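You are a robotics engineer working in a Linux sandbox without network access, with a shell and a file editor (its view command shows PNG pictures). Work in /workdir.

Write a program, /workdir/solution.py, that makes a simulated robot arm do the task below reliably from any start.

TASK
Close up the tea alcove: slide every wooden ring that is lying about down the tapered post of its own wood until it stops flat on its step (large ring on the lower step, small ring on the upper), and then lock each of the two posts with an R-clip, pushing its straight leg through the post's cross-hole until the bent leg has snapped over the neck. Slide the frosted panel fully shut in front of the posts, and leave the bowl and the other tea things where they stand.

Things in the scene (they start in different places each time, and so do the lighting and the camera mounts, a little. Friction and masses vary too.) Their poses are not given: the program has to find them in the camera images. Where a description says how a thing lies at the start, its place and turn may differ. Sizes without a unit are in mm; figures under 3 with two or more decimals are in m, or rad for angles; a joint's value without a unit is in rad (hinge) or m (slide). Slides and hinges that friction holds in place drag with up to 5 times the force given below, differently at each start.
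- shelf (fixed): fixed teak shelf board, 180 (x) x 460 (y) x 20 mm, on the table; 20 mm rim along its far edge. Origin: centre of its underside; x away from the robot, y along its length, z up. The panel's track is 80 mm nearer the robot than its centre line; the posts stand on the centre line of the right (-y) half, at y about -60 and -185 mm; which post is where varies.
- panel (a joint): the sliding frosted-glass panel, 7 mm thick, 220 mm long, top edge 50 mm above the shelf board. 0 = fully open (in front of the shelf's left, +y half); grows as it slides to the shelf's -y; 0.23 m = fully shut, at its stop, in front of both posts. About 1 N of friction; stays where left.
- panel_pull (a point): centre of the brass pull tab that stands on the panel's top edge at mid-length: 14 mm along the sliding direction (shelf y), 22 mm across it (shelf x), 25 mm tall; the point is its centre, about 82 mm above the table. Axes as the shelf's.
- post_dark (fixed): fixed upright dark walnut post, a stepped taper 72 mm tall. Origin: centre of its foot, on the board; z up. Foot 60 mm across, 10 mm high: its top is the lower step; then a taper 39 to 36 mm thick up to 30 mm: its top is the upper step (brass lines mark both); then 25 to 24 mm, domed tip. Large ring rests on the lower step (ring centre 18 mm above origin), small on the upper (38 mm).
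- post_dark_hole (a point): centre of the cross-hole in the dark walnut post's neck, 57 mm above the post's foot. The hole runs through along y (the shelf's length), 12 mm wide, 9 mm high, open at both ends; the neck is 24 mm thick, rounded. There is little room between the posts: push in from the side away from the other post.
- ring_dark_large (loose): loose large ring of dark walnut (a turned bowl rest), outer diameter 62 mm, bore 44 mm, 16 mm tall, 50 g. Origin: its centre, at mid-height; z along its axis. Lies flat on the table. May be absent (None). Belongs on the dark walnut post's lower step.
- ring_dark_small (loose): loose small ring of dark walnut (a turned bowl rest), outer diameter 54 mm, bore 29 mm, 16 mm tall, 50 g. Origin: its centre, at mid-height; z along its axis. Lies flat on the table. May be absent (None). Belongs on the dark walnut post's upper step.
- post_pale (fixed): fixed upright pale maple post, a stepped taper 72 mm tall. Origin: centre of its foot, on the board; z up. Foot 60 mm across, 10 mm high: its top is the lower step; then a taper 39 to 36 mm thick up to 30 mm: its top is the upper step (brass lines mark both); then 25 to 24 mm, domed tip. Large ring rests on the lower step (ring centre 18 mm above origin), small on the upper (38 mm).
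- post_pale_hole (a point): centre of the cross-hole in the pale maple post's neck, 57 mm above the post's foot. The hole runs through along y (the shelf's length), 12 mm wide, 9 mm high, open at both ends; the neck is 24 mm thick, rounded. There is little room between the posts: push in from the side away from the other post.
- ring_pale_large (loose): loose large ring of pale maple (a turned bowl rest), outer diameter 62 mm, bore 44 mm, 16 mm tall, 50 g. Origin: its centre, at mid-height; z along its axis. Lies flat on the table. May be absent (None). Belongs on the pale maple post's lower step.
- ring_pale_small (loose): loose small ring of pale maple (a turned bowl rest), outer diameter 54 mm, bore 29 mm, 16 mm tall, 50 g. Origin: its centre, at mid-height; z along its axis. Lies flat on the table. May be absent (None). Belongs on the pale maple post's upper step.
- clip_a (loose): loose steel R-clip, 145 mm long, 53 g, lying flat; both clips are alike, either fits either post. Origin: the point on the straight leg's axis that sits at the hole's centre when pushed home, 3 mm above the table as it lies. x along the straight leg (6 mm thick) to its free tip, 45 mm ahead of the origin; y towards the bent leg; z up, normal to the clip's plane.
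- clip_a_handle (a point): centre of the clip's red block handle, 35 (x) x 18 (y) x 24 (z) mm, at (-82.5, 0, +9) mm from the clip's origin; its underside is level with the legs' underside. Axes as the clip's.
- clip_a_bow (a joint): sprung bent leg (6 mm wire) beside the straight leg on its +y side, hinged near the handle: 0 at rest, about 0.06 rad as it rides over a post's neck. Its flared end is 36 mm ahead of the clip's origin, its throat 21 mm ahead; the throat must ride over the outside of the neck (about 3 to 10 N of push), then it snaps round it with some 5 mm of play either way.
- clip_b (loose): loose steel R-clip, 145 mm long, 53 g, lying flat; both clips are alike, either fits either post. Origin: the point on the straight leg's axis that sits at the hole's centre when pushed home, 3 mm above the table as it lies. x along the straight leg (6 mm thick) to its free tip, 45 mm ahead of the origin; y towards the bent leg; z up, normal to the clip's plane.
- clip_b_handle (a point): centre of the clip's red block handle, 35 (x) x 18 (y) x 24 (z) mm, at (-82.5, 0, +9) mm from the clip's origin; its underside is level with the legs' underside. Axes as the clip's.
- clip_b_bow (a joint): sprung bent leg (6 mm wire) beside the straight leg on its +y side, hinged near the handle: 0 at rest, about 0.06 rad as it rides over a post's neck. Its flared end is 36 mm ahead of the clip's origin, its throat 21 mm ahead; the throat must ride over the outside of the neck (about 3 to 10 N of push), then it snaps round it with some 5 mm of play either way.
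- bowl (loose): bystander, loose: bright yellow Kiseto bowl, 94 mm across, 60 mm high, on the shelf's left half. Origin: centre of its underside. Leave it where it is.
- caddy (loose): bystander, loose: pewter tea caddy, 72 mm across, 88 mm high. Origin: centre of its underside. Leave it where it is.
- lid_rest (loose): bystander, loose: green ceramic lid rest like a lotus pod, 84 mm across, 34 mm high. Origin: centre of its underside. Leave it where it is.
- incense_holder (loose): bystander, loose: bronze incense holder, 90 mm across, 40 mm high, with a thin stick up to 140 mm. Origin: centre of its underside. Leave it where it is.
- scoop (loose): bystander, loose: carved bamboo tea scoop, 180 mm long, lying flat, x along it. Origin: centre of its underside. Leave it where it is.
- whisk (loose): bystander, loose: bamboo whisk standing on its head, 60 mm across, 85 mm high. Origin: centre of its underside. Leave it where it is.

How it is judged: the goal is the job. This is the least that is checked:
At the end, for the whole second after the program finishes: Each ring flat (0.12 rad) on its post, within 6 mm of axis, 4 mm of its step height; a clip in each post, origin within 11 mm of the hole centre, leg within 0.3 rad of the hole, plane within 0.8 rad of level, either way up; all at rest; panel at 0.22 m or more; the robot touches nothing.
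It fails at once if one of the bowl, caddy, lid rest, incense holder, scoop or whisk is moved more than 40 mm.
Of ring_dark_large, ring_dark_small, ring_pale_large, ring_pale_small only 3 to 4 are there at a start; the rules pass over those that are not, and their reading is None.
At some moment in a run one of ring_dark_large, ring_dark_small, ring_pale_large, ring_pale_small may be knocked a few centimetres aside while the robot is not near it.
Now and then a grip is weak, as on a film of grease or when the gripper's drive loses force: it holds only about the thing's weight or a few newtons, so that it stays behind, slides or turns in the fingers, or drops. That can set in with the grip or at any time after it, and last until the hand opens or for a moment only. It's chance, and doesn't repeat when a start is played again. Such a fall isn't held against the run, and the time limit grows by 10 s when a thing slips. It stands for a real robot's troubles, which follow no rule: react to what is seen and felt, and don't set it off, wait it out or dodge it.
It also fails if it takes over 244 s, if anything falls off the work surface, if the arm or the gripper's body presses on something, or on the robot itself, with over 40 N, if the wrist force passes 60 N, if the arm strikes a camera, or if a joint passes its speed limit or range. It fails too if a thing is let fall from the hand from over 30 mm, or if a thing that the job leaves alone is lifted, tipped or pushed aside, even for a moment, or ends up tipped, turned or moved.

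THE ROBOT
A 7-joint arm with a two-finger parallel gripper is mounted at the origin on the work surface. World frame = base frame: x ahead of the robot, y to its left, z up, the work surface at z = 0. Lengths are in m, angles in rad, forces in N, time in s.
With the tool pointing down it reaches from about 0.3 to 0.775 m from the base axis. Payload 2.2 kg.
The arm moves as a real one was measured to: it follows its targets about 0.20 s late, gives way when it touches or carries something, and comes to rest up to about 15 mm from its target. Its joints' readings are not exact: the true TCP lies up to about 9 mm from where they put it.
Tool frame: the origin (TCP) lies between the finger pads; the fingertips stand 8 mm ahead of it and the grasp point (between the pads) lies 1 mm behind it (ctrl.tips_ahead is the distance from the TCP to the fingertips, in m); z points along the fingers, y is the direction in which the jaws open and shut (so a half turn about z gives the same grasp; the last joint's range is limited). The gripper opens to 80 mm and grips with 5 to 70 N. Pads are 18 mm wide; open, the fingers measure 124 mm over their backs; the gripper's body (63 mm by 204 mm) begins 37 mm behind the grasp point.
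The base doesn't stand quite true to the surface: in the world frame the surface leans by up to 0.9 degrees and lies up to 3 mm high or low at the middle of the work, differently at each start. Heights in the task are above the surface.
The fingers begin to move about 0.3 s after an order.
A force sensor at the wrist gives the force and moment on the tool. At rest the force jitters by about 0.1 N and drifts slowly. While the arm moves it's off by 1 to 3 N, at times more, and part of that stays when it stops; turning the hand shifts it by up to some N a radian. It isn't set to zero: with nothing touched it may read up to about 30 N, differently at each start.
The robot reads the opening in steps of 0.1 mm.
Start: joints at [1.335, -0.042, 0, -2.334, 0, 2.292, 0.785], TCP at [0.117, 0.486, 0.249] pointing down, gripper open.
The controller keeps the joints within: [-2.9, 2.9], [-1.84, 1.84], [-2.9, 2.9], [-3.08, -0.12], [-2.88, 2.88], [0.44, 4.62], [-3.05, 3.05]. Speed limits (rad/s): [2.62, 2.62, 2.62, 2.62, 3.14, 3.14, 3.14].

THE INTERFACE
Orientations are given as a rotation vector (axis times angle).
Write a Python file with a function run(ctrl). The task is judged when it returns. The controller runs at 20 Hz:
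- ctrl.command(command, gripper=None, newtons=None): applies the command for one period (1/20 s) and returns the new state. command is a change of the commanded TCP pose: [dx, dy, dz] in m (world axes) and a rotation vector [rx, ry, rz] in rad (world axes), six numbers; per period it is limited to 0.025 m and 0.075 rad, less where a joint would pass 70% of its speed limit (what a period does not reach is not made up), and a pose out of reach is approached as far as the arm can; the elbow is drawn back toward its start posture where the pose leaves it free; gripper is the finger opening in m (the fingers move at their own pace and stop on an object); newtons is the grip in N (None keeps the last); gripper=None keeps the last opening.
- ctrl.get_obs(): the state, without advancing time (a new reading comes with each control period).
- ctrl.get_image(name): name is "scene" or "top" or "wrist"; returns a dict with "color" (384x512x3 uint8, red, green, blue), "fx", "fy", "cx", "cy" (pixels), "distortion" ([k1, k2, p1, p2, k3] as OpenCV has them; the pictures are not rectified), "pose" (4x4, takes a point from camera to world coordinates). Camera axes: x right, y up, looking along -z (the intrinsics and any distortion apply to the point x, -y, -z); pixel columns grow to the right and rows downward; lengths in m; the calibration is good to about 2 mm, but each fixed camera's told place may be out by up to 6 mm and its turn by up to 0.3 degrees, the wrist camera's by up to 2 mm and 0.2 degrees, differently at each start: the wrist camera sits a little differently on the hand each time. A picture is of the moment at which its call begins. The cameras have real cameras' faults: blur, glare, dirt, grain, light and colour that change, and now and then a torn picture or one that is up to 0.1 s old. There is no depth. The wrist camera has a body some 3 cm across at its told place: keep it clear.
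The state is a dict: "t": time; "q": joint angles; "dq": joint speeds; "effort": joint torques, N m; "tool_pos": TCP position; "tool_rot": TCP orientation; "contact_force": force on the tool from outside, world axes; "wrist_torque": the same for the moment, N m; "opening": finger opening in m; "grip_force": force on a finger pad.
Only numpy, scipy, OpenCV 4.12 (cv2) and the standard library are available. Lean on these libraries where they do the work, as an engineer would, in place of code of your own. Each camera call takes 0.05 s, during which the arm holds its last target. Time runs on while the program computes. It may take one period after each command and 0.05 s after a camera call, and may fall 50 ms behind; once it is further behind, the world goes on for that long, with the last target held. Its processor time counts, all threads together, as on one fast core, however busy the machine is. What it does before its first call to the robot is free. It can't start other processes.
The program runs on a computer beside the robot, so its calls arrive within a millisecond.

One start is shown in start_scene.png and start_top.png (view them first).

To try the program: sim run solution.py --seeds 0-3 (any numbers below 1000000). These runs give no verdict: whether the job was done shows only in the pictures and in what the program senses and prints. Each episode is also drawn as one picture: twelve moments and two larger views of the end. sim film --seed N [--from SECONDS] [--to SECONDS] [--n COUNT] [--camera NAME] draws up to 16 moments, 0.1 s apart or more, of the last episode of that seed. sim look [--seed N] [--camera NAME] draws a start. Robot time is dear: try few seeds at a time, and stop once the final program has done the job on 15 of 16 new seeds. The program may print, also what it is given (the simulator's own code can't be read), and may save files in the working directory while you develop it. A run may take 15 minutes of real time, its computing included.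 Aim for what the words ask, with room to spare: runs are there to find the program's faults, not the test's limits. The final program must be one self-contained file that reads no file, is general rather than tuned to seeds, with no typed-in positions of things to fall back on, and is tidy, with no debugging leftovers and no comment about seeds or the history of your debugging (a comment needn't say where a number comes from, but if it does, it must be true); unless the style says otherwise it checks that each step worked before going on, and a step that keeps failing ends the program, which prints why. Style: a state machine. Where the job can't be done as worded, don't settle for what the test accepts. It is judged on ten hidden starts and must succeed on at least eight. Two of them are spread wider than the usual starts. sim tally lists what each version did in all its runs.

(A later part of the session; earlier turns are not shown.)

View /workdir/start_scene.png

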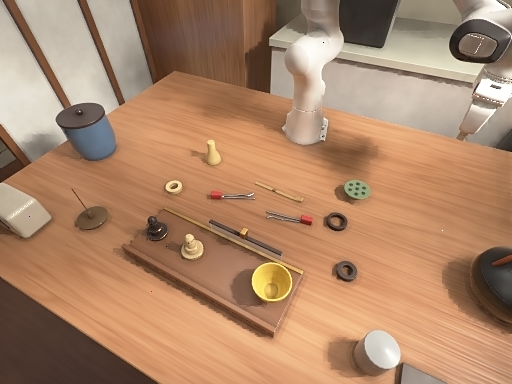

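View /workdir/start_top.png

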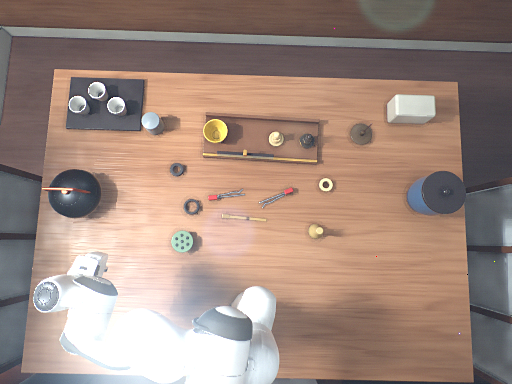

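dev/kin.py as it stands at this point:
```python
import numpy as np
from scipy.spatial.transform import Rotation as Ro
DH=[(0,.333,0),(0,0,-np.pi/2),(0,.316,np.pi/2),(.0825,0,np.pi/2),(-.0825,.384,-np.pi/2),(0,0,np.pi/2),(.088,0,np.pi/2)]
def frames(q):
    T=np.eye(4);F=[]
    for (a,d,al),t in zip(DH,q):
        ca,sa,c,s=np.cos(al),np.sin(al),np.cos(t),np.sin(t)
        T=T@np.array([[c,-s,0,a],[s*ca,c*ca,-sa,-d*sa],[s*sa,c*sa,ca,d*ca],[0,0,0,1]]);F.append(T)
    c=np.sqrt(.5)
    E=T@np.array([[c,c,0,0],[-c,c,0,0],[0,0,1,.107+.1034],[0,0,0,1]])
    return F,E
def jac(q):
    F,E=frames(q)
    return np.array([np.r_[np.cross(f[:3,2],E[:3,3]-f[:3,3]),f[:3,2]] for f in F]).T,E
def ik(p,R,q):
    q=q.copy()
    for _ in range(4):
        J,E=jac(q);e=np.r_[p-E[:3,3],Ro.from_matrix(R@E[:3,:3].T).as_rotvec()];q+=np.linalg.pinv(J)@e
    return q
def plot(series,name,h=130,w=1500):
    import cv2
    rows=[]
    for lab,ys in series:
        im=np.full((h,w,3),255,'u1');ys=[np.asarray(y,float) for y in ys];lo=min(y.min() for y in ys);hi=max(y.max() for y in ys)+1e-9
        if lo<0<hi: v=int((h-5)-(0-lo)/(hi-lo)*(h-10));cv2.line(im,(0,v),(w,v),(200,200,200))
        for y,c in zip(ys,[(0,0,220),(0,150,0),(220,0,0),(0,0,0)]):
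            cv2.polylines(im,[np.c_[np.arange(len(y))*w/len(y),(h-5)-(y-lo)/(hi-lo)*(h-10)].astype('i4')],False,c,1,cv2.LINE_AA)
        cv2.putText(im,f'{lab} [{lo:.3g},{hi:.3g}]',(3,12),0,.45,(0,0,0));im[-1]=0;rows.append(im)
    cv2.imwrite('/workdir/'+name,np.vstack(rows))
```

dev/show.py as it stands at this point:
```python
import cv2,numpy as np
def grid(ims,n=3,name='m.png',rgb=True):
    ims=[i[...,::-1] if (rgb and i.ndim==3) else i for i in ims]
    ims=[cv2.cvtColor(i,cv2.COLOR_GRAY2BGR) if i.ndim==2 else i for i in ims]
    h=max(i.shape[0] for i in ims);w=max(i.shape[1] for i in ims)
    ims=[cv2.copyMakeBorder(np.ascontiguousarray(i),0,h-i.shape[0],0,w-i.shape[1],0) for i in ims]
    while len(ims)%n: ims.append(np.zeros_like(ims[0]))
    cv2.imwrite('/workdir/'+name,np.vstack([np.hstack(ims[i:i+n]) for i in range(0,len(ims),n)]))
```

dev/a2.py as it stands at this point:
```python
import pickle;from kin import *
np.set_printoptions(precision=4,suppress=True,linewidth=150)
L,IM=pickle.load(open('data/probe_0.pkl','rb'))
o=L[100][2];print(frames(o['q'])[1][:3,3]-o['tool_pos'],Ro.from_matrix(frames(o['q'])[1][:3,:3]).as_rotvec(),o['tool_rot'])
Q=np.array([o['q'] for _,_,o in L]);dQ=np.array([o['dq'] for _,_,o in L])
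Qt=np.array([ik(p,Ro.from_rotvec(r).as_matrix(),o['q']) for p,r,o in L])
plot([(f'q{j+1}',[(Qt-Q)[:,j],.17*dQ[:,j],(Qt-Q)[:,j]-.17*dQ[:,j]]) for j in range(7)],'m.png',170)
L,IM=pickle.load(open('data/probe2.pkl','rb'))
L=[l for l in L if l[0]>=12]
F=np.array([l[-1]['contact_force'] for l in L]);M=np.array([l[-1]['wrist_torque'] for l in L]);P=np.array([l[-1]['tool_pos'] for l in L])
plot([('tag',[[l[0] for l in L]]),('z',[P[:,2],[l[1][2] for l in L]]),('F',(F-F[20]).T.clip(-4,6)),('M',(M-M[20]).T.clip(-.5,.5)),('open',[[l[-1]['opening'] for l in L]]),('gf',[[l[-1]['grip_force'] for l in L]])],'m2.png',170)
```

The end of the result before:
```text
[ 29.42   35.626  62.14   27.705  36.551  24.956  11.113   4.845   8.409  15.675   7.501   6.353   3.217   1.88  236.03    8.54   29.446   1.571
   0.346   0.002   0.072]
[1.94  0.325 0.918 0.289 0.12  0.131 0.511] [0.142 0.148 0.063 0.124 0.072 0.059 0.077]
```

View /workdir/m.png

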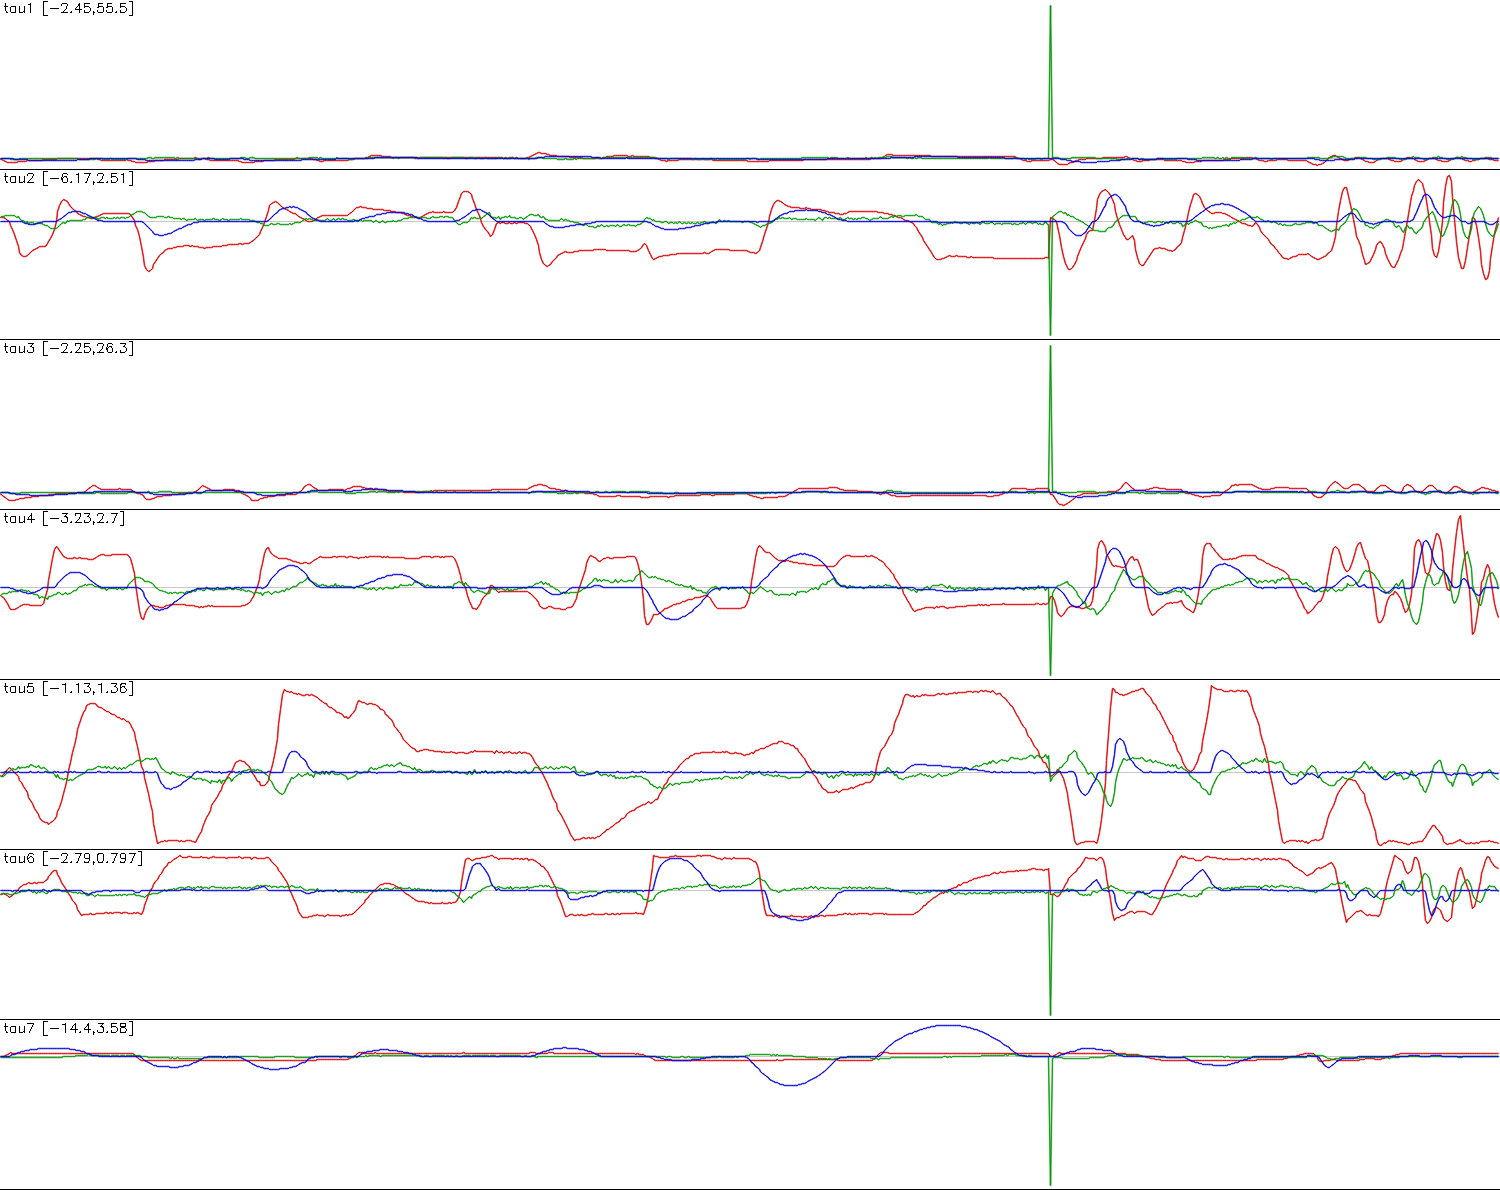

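```bash
cd /workdir/dev; which gcc cc g++; cat > plant.py <<'E'
from kin import *
ML=[4.97,.647,3.229,3.588,1.226,1.667,1.55]
CO=np.array([(0.0039,0.002,-0.0476),(-0.003,-0.0287,0.0035),(0.0275,0.039,-0.0665),(-0.053,0.104,0.027),(-0.012,0.041,-0.038),(0.06,-0.014,-0.0105),(0.003,-0.003,0.105)])
IN=np.array([(0.7,0.7,0.009),(0.008,0.028,0.026),(0.037,0.036,0.011),(0.026,0.02,0.028),(0.036,0.029,0.009),(0.002,0.004,0.005),(0.018,0.016,0.007)])
def dyn(q):
    F,E=frames(q);F=np.array(F);Z=F[:,:3,2];O=F[:,:3,3];M=np.zeros((7,7))
    C=np.einsum('kij,kj->ki',F[:,:3,:3],CO)+O
    mask=np.tril(np.ones((7,7)))[:,:,None]
    Jv=np.cross(Z[None],C[:,None]-O[None])*mask;Jw=np.einsum('kja,kab->kjb',Z[None]*mask,F[:,:3,:3])
    M=np.einsum('k,kia,kja->ij',ML,Jv,Jv)+np.einsum('kia,ka,kja->ij',Jw,IN,Jw)
    Jf=np.r_[np.cross(Z,E[:3,3]-.1034*E[:3,2]-O).T,Z.T]
    return M,Jf,E
X0=np.r_[40,30,50,25,35,25,10, 4,6,5,5,3,2,1, 400,15,37,2, .6,1.2,.6,1.1,1.1,.75,.45, .1,.02,.5]
class Plant:
    tips_ahead=.008
    def __init__(s,q,x=X0):
        s.q=np.array(q,float);s.qt=s.q.copy();s.qp=s.q.copy();s.dq=np.zeros(7);s.x=x;s.t=0;s.lam=np.zeros(7);s.E=frames(s.q)[1];s.Et=s.E.copy();s.q0=np.array([1.335,-0.042,0,-2.334,0,2.292,0.785])
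    def get_obs(s):
        return dict(t=s.t,q=s.q.copy(),dq=s.dq+np.random.randn(7)*.002,tool_pos=s.E[:3,3].copy(),tool_rot=Ro.from_matrix(s.E[:3,:3]).as_rotvec(),contact_force=np.zeros(3),wrist_torque=np.zeros(3),opening=.08,grip_force=0)
    def command(s,u,gripper=None,newtons=None):
        u=np.array(u);u[:3]*=min(1,.025/(1e-9+np.linalg.norm(u[:3])));u[3:]*=min(1,.075/(1e-9+np.linalg.norm(u[3:])))
        s.Et[:3,3]+=u[:3];s.Et[:3,:3]=Ro.from_rotvec(u[3:]).as_matrix()@s.Et[:3,:3]
        J=jac(s.qt)[0];n=np.linalg.svd(J)[2][-1]
        return s.step(ik(s.Et[:3,3],s.Et[:3,:3],s.qt+n*np.clip(-s.qt[2]*np.sign(n[2])*.1,-.008,.008)))
    def step(s,qt):
        x=s.x;M,Jf,_=dyn(s.q);M=M+np.eye(7)*x[25]
        K=np.diag(x[:7])+Jf.T@(np.repeat(x[14:16],3)[:,None]*Jf);B=np.diag(x[7:14]+x[27])+Jf.T@(np.repeat(x[16:18],3)[:,None]*Jf)
        h=.0125;A=M+h*B*.5;Ai=np.linalg.inv(A);f=x[18:25]*h
        for i in range(4):
            w=np.clip(((i+1)*h-x[26])/.05,0,1);w0=np.clip(((i+1)*h+.05-x[26])/.05,0,1)
            t=s.qp+(s.qt-s.qp)*w0+(qt-s.qt)*w
            v=s.dq+Ai@(h*(K@(t-s.q)-B@s.dq))+Ai@s.lam
            for it in range(4):
                for j in range(7):
                    l=min(max(s.lam[j]-v[j]/Ai[j,j],-f[j]),f[j]);v=v+Ai[j]*(l-s.lam[j]);s.lam[j]=l
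            s.dq=v;s.q=s.q+h*v
        s.qp=s.qt;s.qt=qt;s.t+=.05;s.E=frames(s.q)[1];return s.get_obs()
E
cat > a4.py <<'E'
import pickle;from plant import *
from scipy.optimize import least_squares
from multiprocessing import Pool
np.set_printoptions(precision=3,suppress=True,linewidth=150)
L,IM=pickle.load(open('data/probe_0.pkl','rb'));off=np.array([0,0,.0008])
D1=[(p,Ro.from_rotvec(r),o) for p,r,o in L][190:]
L2,_=pickle.load(open('data/probe2.pkl','rb'))
p=IM[0][2]['tool_pos'].copy();R=Ro.from_rotvec(IM[0][2]['tool_rot']);D2=[]
for l in L2:
    if l[0]>5:break
    p=p+l[3][:3];R=Ro.from_rotvec(l[3][3:])*R;D2.append((p,R,l[-1]))
D2=D2[60:]
S=[]
for D in (D1,D2):
    qs=[]
    for i,(p,R,o) in enumerate(D):
        q=ik(p+off,R.as_matrix(),o['q']+.17*o['dq']);n=int(round((o['t']-D[i-1][2]['t'])/.05)) if i else 1;qs.append((q,n))
    S.append((D,qs))
def res(lx):
    x=X0*np.exp(lx);out=[]
    for D,qs in S:
        P=Plant(D[0][2]['q'],x);P.qt=P.qp=qs[0][0]
        for (p,R,o),(q,n) in zip(D,qs):
            for _ in range(n-1):P.step(P.qt)
            s=P.step(q);out.append(np.r_[(s['tool_pos']-off-o['tool_pos'])*1e3,(Ro.from_rotvec(s['tool_rot'])*Ro.from_rotvec(o['tool_rot']).inv()).as_rotvec()*200])
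    return np.r_[np.ravel(out),lx*6]
if __name__=='__main__':
    lx=np.zeros(len(X0))
    with Pool(4) as pool:
        for it in range(6):
            r=res(lx);print(r[:-28].reshape(-1,6).std(0))
            J=(np.array(pool.map(res,[lx+.04*e for e in np.eye(len(lx))]))-r).T/.04
            lx-=.8*np.linalg.lstsq(J,r,rcond=None)[0]
    print(X0*np.exp(lx));np.save('data/x.npy',X0*np.exp(lx))
E
OMP_NUM_THREADS=1 OPENBLAS_NUM_THREADS=1 python3 a4.py
```

```text
[3.375 9.761 1.986 0.933 0.644 4.098]
[1.077 3.799 1.02  0.657 0.412 0.705]
[0.706 2.231 1.198 0.589 0.389 0.389]
[0.674 2.041 1.175 0.54  0.378 0.338]
[0.681 2.039 1.166 0.528 0.373 0.332]
[0.679 2.018 1.154 0.543 0.378 0.333]
[ 20.44   26.356  45.883  15.05   42.114  21.734   8.667   3.728   3.508   6.662   3.989   2.488   2.192   0.858 256.628   8.877  29.204   1.47
   0.419   1.095   0.464   0.554   1.195   0.544   0.292   0.126   0.054   0.424]
which: no gcc in (/usr/local/sbin:/usr/local/bin:/usr/sbin:/usr/bin:/sbin:/bin)
which: no cc in (/usr/local/sbin:/usr/local/bin:/usr/sbin:/usr/bin:/sbin:/bin)
which: no g++ in (/usr/local/sbin:/usr/local/bin:/usr/sbin:/usr/bin:/sbin:/bin)
```

```bash
cd /workdir/dev; cat > a5.py <<'E'
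from plant import *
from multiprocessing import Pool
import sys
np.set_printoptions(precision=3,suppress=True,linewidth=170)
XF=np.load('data/x.npy')
KQ=np.array([30,28,48,20,38,23,9.]);KX=np.repeat([300,11.],3);FR=np.array([.45,1.1,.5,.75,1.15,.62,.35])
def trial(g,x,log=False):
    ki,kir,fg,dl,lp,vg,al,vs,kd,ie=g
    P=Plant([0.239,-0.1653,-0.,-2.47,-0.0591,2.285,1.0469],x);o=P.get_obs()
    p=o['tool_pos'];R=Ro.from_rotvec(o['tool_rot']);H=[(p,R)]*2;mp,mR=p,R;I=np.zeros(6);off=np.zeros(6);s=np.zeros(7);cost=[];LG=[]
    for tgt,yaw,T,hold in [((.55,.3,.12),.5,1.3,16),((.56,.29,.015),.5,1,16),((.55,.1,.12),0,1.5,0),((.69,-.1,.13),0,1.5,20),((.692,-.103,.13),0,.3,16),((.692,-.103,.06),0,1.5,10),((.69,-.28,.1),1.57,1.8,20),((.69,-.28,.085),1.57,.5,16),((.69,-.23,.085),1.57,2,6)]:
        p0,R0=p,R;R1=Ro.from_euler('z',yaw)*Ro.from_euler('x',np.pi);rv=(R1*R0.inv()).as_rotvec();n=int(T*20);c=[]
        for i in range(1,n+hold+1):
            t=min(1,i/n);t=t**3*(10-15*t+6*t*t)*.5+.5*t*t*(3-2*t)
            pn=p0+(np.array(tgt)-p0)*t;Rn=Ro.from_rotvec(rv*t)*R0
            v=np.r_[pn-p,(Rn*R.inv()).as_rotvec()]
            e=np.r_[mp-o['tool_pos'],(mR*Ro.from_rotvec(o['tool_rot']).inv()).as_rotvec()]
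            J=jac(o['q'])[0];Ji=np.linalg.pinv(J);C=J@np.linalg.inv(np.diag(KQ)+J.T@(KX[:,None]*J))
            s+=min(lp,1)*(np.clip(Ji@(e+vg*v)/dl,-1,1)-s)
            sp=np.linalg.norm(np.r_[pn-mp,.1*(Rn*mR.inv()).as_rotvec()])
            ec=np.r_[e[:3]*ki*min(1,ie/(1e-9+np.linalg.norm(e[:3]))),e[3:]*kir*min(1,5*ie/(1e-9+np.linalg.norm(e[3:])))]
            w=1/(1+(sp/vs)**2)
            I=I*(1-.1*(1-w))+ec*w
            new=I+fg*C@(FR*s)-kd*(J@o['dq']*.05-np.r_[al*(H[-2][0]-mp),al*(H[-2][1]*mR.inv()).as_rotvec()])
            o=P.command(v+new-off);off=new;p,R=pn,Rn;H.append((p,R))
            mp=mp+al*(H[-2][0]-mp);mR=Ro.from_rotvec(al*(H[-2][1]*mR.inv()).as_rotvec())*mR
            ee=np.r_[mp-o['tool_pos'],.1*(mR*Ro.from_rotvec(o['tool_rot']).inv()).as_rotvec()]*1e3;LG.append(ee)
            if i>=n+6 or T==2: c.append(np.linalg.norm(ee))
            cost.append(.1*np.linalg.norm(ee))
        cost+=c
    return np.array(LG) if log else np.sum(cost)/200
def sc(x,k): x=x.copy();x[18:25]*=k;return x
XS=[XF,sc(XF,1.4),sc(XF,.75),X0]
def f(lg): return np.mean([trial(np.exp(lg),x) for x in XS])
if __name__=='__main__':
    m=np.log([.08,.1,.7,.004,.5,3,.33,.01,.5,.004]);sg=np.ones(10)*.45;sg[6]=.15
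    print('none',f(np.log([1e-5,1e-5,1e-5,1,1,1,.33,.01,1e-5,1])),'I',f(np.log([.1,.15,1e-5,1,1,1,.33,.01,1e-5,1])),'start',f(m))
    with Pool(4) as pool:
        for it in range(12):
            A=m+sg*np.random.randn(28,10);c=np.array(pool.map(f,A));b=A[np.argsort(c)[:7]];sg=.7*sg+.3*np.sqrt(((b-m)**2).mean(0));m=b.mean(0);print(np.sort(c)[[0,6,14]],np.exp(m)*[1,1,1,1e3,1,1,1,1e3,1,1e3],flush=True)
    np.save('data/g.npy',np.exp(m))
    S=[]
    for x in XS[:3]: l=trial(np.exp(m),x,1).clip(-6,6);S+=[('p',l[:,:3].T),('r',l[:,3:].T)]
    plot(S,'m.png',170)
E
export OMP_NUM_THREADS=1 OPENBLAS_NUM_THREADS=1; time python3 a5.py
```

View /workdir/m.png

```text
none 5.2981274181178435 I 3.1635353585650217 start 2.3007668146108724
[1.924 2.174 2.369] [0.076 0.125 1.106 3.394 0.476 2.584 0.298 9.    0.483 3.53 ]
[1.787 1.929 2.276] [0.069 0.141 1.319 3.177 0.52  2.572 0.3   9.378 0.591 3.325]
[1.678 1.901 2.093] [0.045 0.199 1.356 3.078 0.564 2.778 0.315 9.239 0.691 4.528]
[1.626 1.863 2.032] [ 0.071  0.18   1.286  2.586  0.592  2.602  0.311 10.789  0.958  5.738]
[1.611 1.742 1.844] [ 0.091  0.211  1.298  3.255  0.726  2.576  0.314 11.591  1.259  6.077]
[1.628 1.736 1.839] [ 0.056  0.213  1.441  3.281  0.771  2.942  0.304 14.188  1.36   6.205]
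[1.513 1.722 1.798] [ 0.062  0.187  1.414  2.84   0.736  2.436  0.291 13.538  1.462  5.366]
[1.525 1.689 1.756] [ 0.084  0.21   1.413  2.852  0.655  1.851  0.3   14.32   1.855  5.413]
[1.494 1.626 1.72 ] [ 0.078  0.225  1.488  3.172  0.642  1.909  0.289 14.953  2.336  5.134]
[1.445 1.555 1.634] [ 0.1    0.216  1.367  3.613  0.714  1.694  0.275 12.856  2.361  4.884]
[1.416 1.484 1.554] [ 0.126  0.208  1.385  3.817  0.762  1.854  0.274 13.014  2.778  4.927]
[1.381 1.469 1.518] [ 0.13   0.228  1.429  4.247  0.711  1.887  0.267 13.623  3.135  5.527]

real	6m37.224s
user	22m39.403s
sys	0m0.244s
```

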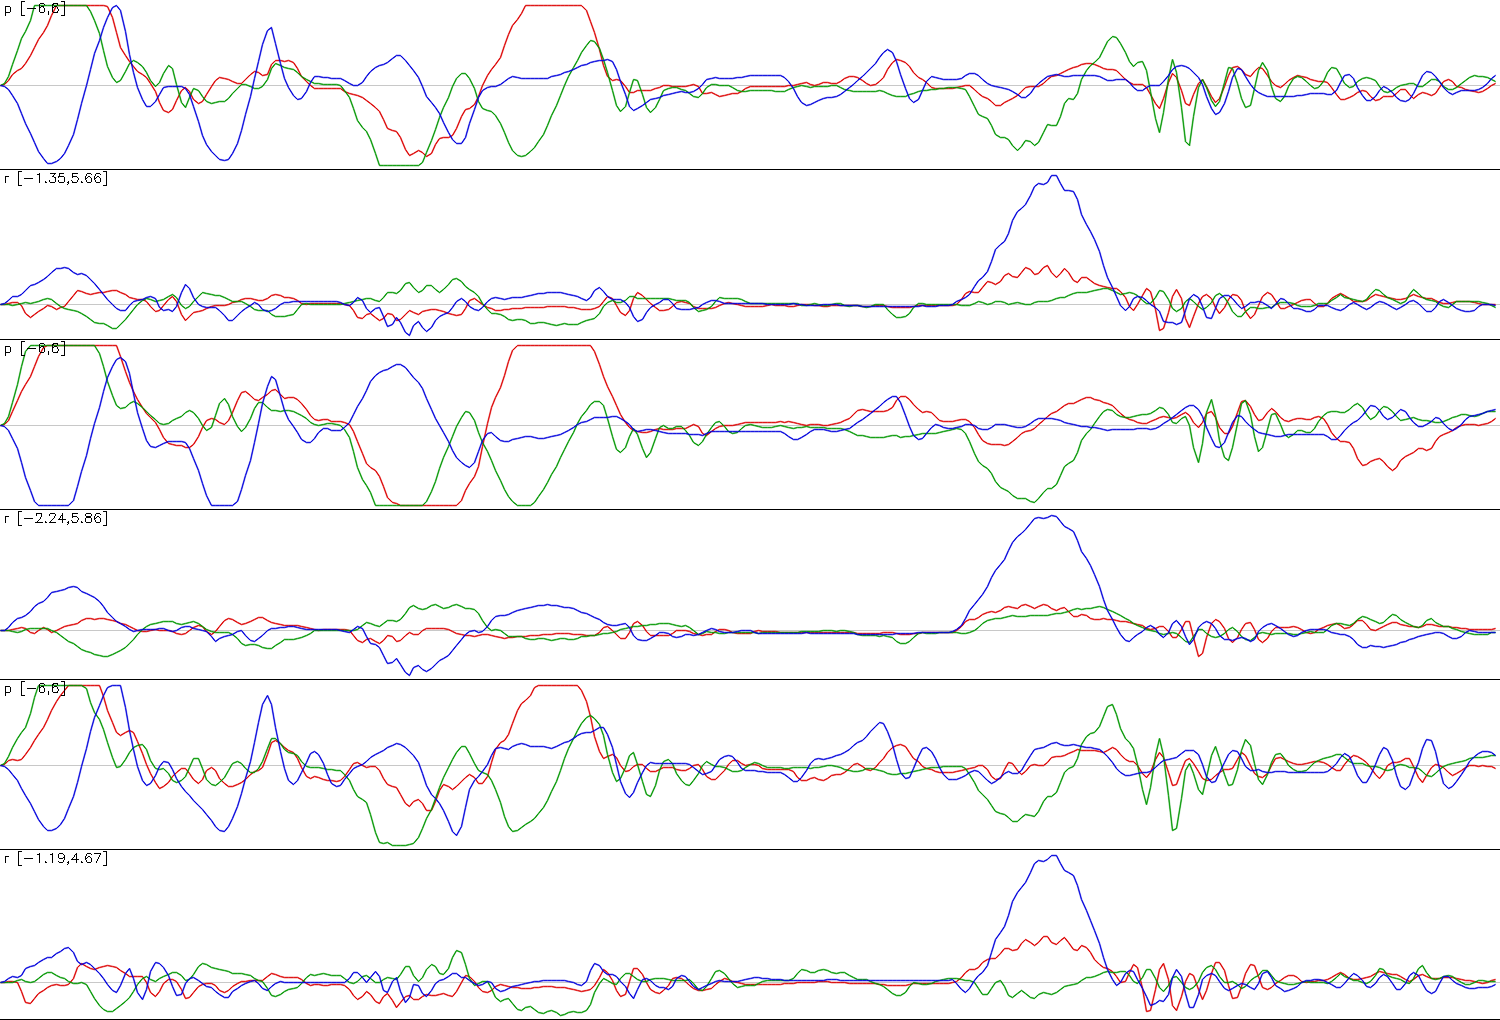

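```bash
cd /workdir; cat > dev/probe3.py <<'E'
import pickle,os
def run(ctrl):
    D={n:[ctrl.get_image(n) for _ in range(k)] for n,k in (('top',5),('scene',3))}
    k=0
    while True:
        try: f=open(f'dev/data/still_{k}.pkl','xb');break
        except FileExistsError:k+=1
    pickle.dump(D,f);f.close();print('file',k)
E
time sim run dev/probe3.py --seeds 0-23 | grep -E "^seed.*ran|file" | paste - - ; cd dev; cat > a6.py <<'E'
import pickle;from show import *
def proj(im,P):
    T=im['pose'];c=(P-T[:3,3])@T[:3,:3];x=c[...,0]/-c[...,2];y=c[...,1]/c[...,2];r=x*x+y*y;k=im['distortion'];d=1+k[0]*r+k[1]*r*r
    return np.stack([im['fx']*x*d+im['cx'],im['fy']*y*d+im['cy']],-1)
def rect(im,z,res=.0025):
    X,Y=np.meshgrid(np.arange(.87,.22,-res),np.arange(.65,-.65,-res),indexing='ij')
    uv=proj(im,np.stack([X,Y,X*0+z],-1)).astype('f4');return cv2.remap(im['color'],uv,None,cv2.INTER_CUBIC)
O=[]
for k in range(24):
    D=pickle.load(open(f'data/still_{k}.pkl','rb'));im=dict(D['top'][0]);im['color']=np.median([i['color'] for i in D['top']],0).astype('u1')
    O.append(cv2.putText(rect(im,.016),str(k),(3,15),0,.6,(255,255,255),2))
grid(O[:12]);grid(O[12:],name='m2.png')
E
python3 a6.py
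```

View /workdir/m.png

View /workdir/m2.png

```text
seed 0: ran (1.7 s)	    file 3
seed 1: ran (1.7 s)	    file 0
seed 2: ran (1.7 s)	    file 1
seed 3: ran (1.7 s)	    file 2
seed 4: ran (1.7 s)	    file 4
seed 5: ran (1.7 s)	    file 6
seed 6: ran (1.7 s)	    file 5
seed 7: ran (1.7 s)	    file 7
seed 8: ran (1.7 s)	    file 8
seed 9: ran (1.7 s)	    file 9
seed 10: ran (1.7 s)	    file 10
seed 11: ran (1.7 s)	    file 11
seed 12: ran (1.7 s)	    file 12
seed 13: ran (1.7 s)	    file 13
seed 14: ran (1.7 s)	    file 14
seed 15: ran (1.7 s)	    file 15
seed 16: ran (1.7 s)	    file 16
seed 17: ran (1.7 s)	    file 17
seed 18: ran (1.7 s)	    file 18
seed 19: ran (1.7 s)	    file 19
seed 20: ran (1.7 s)	    file 20
seed 21: ran (1.7 s)	    file 21
seed 22: ran (1.7 s)	    file 22
seed 23: ran (1.7 s)	    file 23

real	0m42.508s
user	0m0.039s
sys	0m0.009s
```

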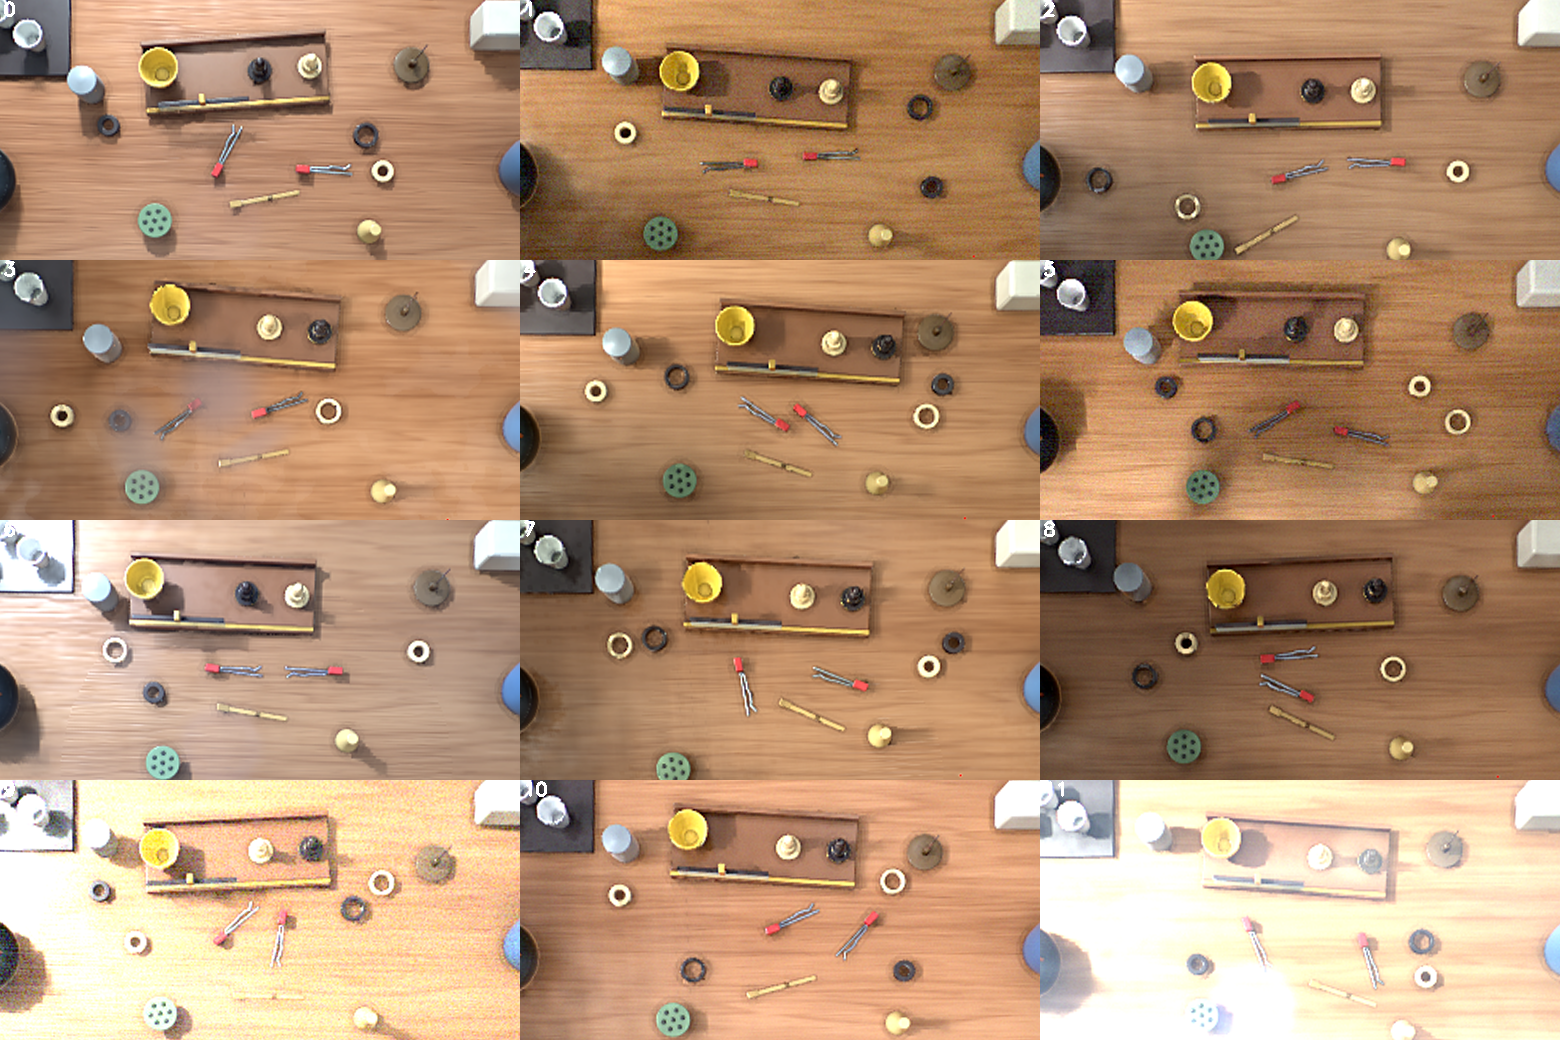

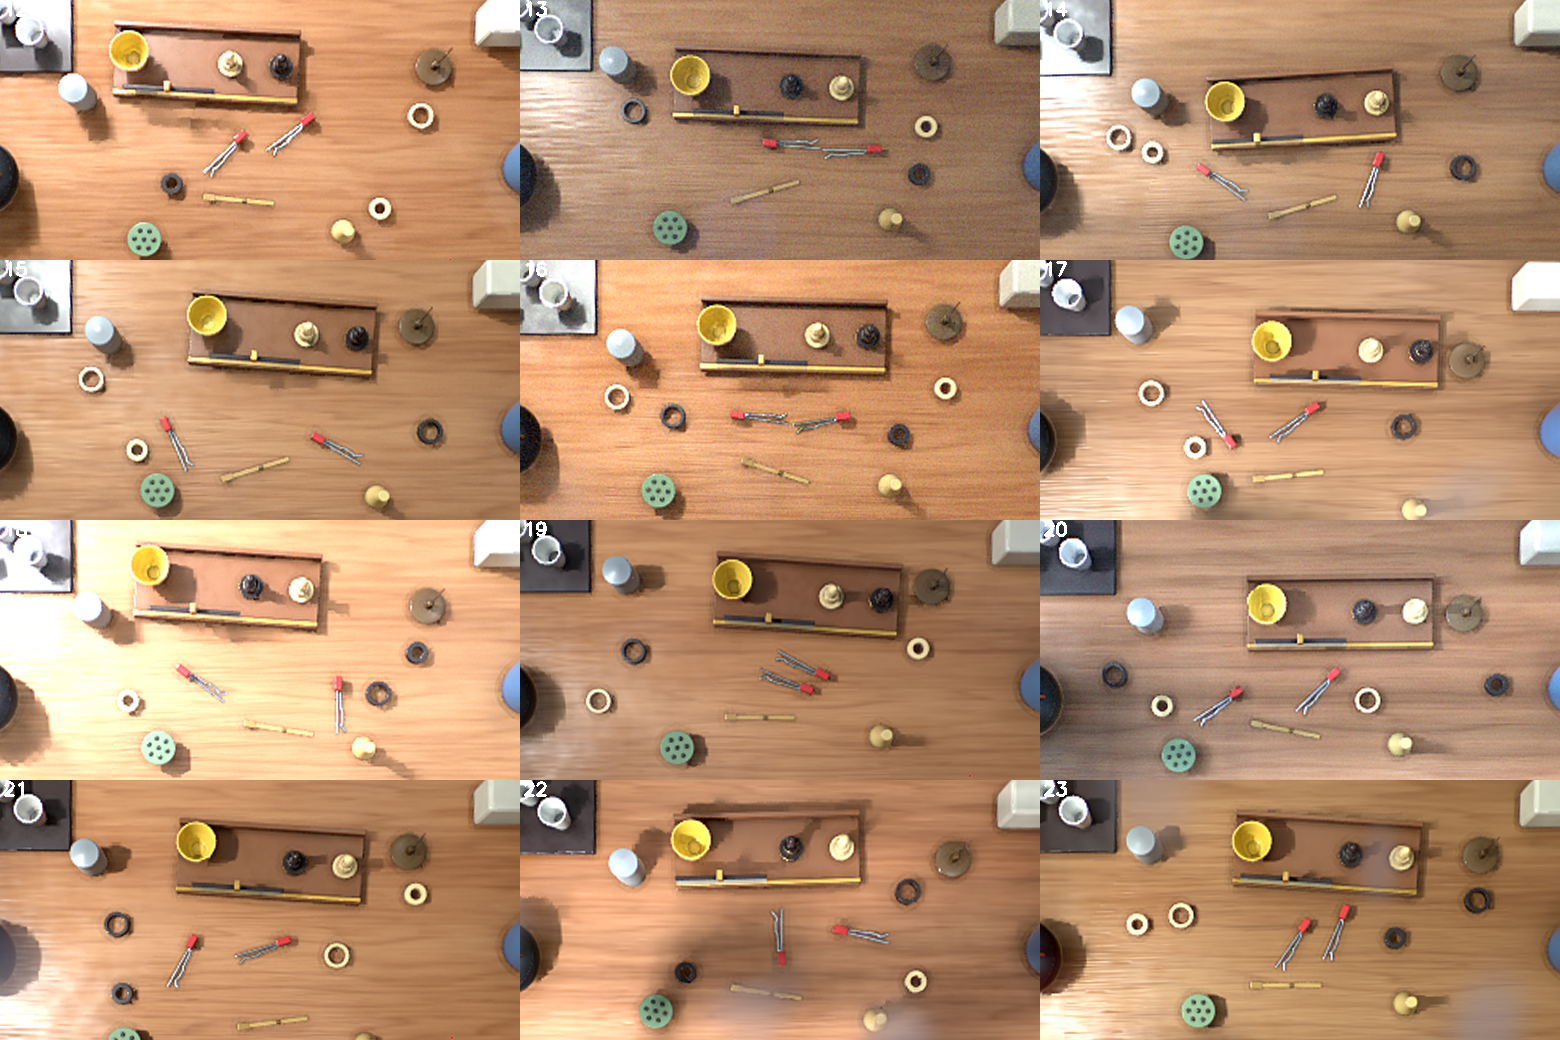

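```bash
cd /workdir; cat > dev/arm_part.py <<'E'
import numpy as np
from scipy.spatial.transform import Rotation

DT = 0.05

# ---------------------------------------------------------------- the arm

DH = [(0, .333, 0), (0, 0, -1), (0, .316, 1), (.0825, 0, 1), (-.0825, .384, -1), (0, 0, 1), (.088, 0, 1)]
JOINT_STIFFNESS = np.array([30, 28, 48, 20, 38, 23, 9.])      # rough fit to logged moves
TOOL_STIFFNESS = np.repeat([300, 11.], 3)
JOINT_FRICTION = np.array([.45, 1.1, .5, .75, 1.15, .62, .35])


def turn(yaw=0., pitch=0., roll=0.):
    return Rotation.from_euler("ZYX", [yaw, pitch, roll]).as_matrix()


def down(yaw=0., pitch=0., roll=0.):
    return turn(yaw, pitch, roll + np.pi)


def rotvec(matrix):
    return Rotation.from_matrix(matrix).as_rotvec()


def spin(vector):
    return Rotation.from_rotvec(vector).as_matrix()


def limit(vector, size):
    return vector * min(1, size / (np.linalg.norm(vector) + 1e-12))


def jacobian(q, tcp):
    frame, axes, origins = np.eye(4), [], []
    for (a, d, quarter), angle in zip(DH, q):
        ca, sa, c, s = 1 - abs(quarter), quarter, np.cos(angle), np.sin(angle)
        frame = frame @ [[c, -s, 0, a], [s * ca, c * ca, -sa, -d * sa], [s * sa, c * sa, ca, d * ca], [0, 0, 0, 1]]
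        axes.append(frame[:3, 2])
        origins.append(frame[:3, 3])
    return np.hstack([np.cross(axes, tcp - np.array(origins)), axes]).T


class Arm:
    def __init__(self, ctrl):
        self.ctrl = ctrl
        self.read(ctrl.get_obs())
        self.ref = self.previous = self.model = (self.pos, self.rot)
        self.integral, self.offset, self.drive = np.zeros(6), np.zeros(6), np.zeros(7)
        self.log=[]

    def read(self, obs):
        self.obs = obs
        self.pos, self.rot = np.array(obs["tool_pos"]), spin(obs["tool_rot"])

    def gap(self, a, b):
        return np.r_[a[0] - b[0], rotvec(a[1] @ b[1].T)]

    def step(self, pos, rot):
        speed = self.gap((pos, rot), self.ref)
        error = self.gap(self.model, (self.pos, self.rot))
        lead = self.gap((pos, rot), self.model)
        expected = .28 * self.gap(self.previous, self.model)
        jac = jacobian(self.obs["q"], self.pos)
        compliance = jac @ np.linalg.inv(np.diag(JOINT_STIFFNESS) + jac.T @ (TOOL_STIFFNESS[:, None] * jac))
        wanted = jac.T @ np.linalg.solve(jac @ jac.T + 1e-4 * np.eye(6), error + 2 * speed)
        self.drive += .65 * (np.clip(wanted / .0045, -1, 1) - self.drive)
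        calm = 1 / (1 + (np.linalg.norm(lead * [1, 1, 1, .1, .1, .1]) / .013) ** 2)
        self.integral *= .9 + .1 * calm
        self.integral += calm * np.r_[.1 * limit(error[:3], .005), .18 * limit(error[3:], .025)]
        offset = (self.integral + 1.1 * compliance @ (JOINT_FRICTION * self.drive)
                  - 1.8 * (jac @ self.obs["dq"] * DT - expected))
        change = speed + offset - self.offset
        change = np.r_[limit(change[:3], .0245), limit(change[3:], .074)]
        self.offset += change - speed
        self.read(self.ctrl.command(change))
        self.previous, self.ref = self.ref, (pos, rot)
        follow = .28 * self.gap(self.previous, self.model)
        self.model = (self.model[0] + follow[:3], spin(follow[3:]) @ self.model[1])
        self.log.append((self.obs,self.gap(self.model,(self.pos,self.rot)),self.offset.copy()))

    def move(self,pos,rot,T,hold):
        p0,R0=self.ref;g=self.gap((np.array(pos),rot),self.ref);n=int(T*20)
        for i in range(1,n+hold+1):
            t=min(1,i/n);t=t**3*(10-15*t+6*t*t)*.5+.5*t*t*(3-2*t)
            self.step(p0+g[:3]*t,spin(g[3:]*t)@R0)
E
cat dev/arm_part.py > dev/probe4.py; cat >> dev/probe4.py <<'E'
import pickle
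def run(ctrl):
    D={n:[ctrl.get_image(n) for _ in range(k)] for n,k in (('top',3),('scene',3))}
    key=int(abs(D['top'][0]['pose'][:3].sum())*1e4)
    a=Arm(ctrl);W=[]
    for p,R,T,h in [((.5,.33,.34),down(0,-.25),1.9,8),((.54,0,.34),down(0,-.25),1.3,8),((.5,-.33,.34),down(0,-.25),1.3,8),((.66,-.2,.2),down(1.57),1.8,16),((.66,-.1,.17),down(1.57),1,16),((.52,-.05,.16),down(.6),1.3,16)]:
        a.move(p,R,T,h);W.append([ctrl.get_image('wrist') for _ in range(3)]);a.read(ctrl.get_obs())
    D['wrist']=W;D['log']=a.log
    pickle.dump(D,open(f'dev/data/survey_{key}.pkl','wb'));print('key',key)
E
sim run dev/probe4.py --seeds 0,5,8,9,11,13,20,22 | grep -v drawn
```

```text
seed 0: ran (14.7 s)
  peaks (forces smoothed over 0.04 s; joint_speed as a share of its limit): {'wrist_N': 1.4, 'joint_speed': 0.4}
  printed:
    key 25186
seed 5: ran (14.7 s)
  peaks (forces smoothed over 0.04 s; joint_speed as a share of its limit): {'wrist_N': 1.44, 'joint_speed': 0.4}
  printed:
    key 25396
seed 8: ran (14.7 s)
  peaks (forces smoothed over 0.04 s; joint_speed as a share of its limit): {'wrist_N': 1.43, 'joint_speed': 0.4}
  printed:
    key 27205
seed 9: ran (14.7 s)
  peaks (forces smoothed over 0.04 s; joint_speed as a share of its limit): {'wrist_N': 1.45, 'joint_speed': 0.4}
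  printed:
    key 25702
seed 11: ran (14.7 s)
  peaks (forces smoothed over 0.04 s; joint_speed as a share of its limit): {'wrist_N': 1.43, 'joint_speed': 0.4}
  printed:
    key 25435
seed 13: ran (14.7 s)
  peaks (forces smoothed over 0.04 s; joint_speed as a share of its limit): {'wrist_N': 1.43, 'joint_speed': 0.4}
  printed:
    key 25894
seed 20: ran (14.7 s)
  peaks (forces smoothed over 0.04 s; joint_speed as a share of its limit): {'wrist_N': 1.46, 'joint_speed': 0.4}
  printed:
    key 27119
seed 22: ran (14.7 s)
  peaks (forces smoothed over 0.04 s; joint_speed as a share of its limit): {'wrist_N': 1.45, 'joint_speed': 0.4}
  printed:
    key 25087
8 run
```

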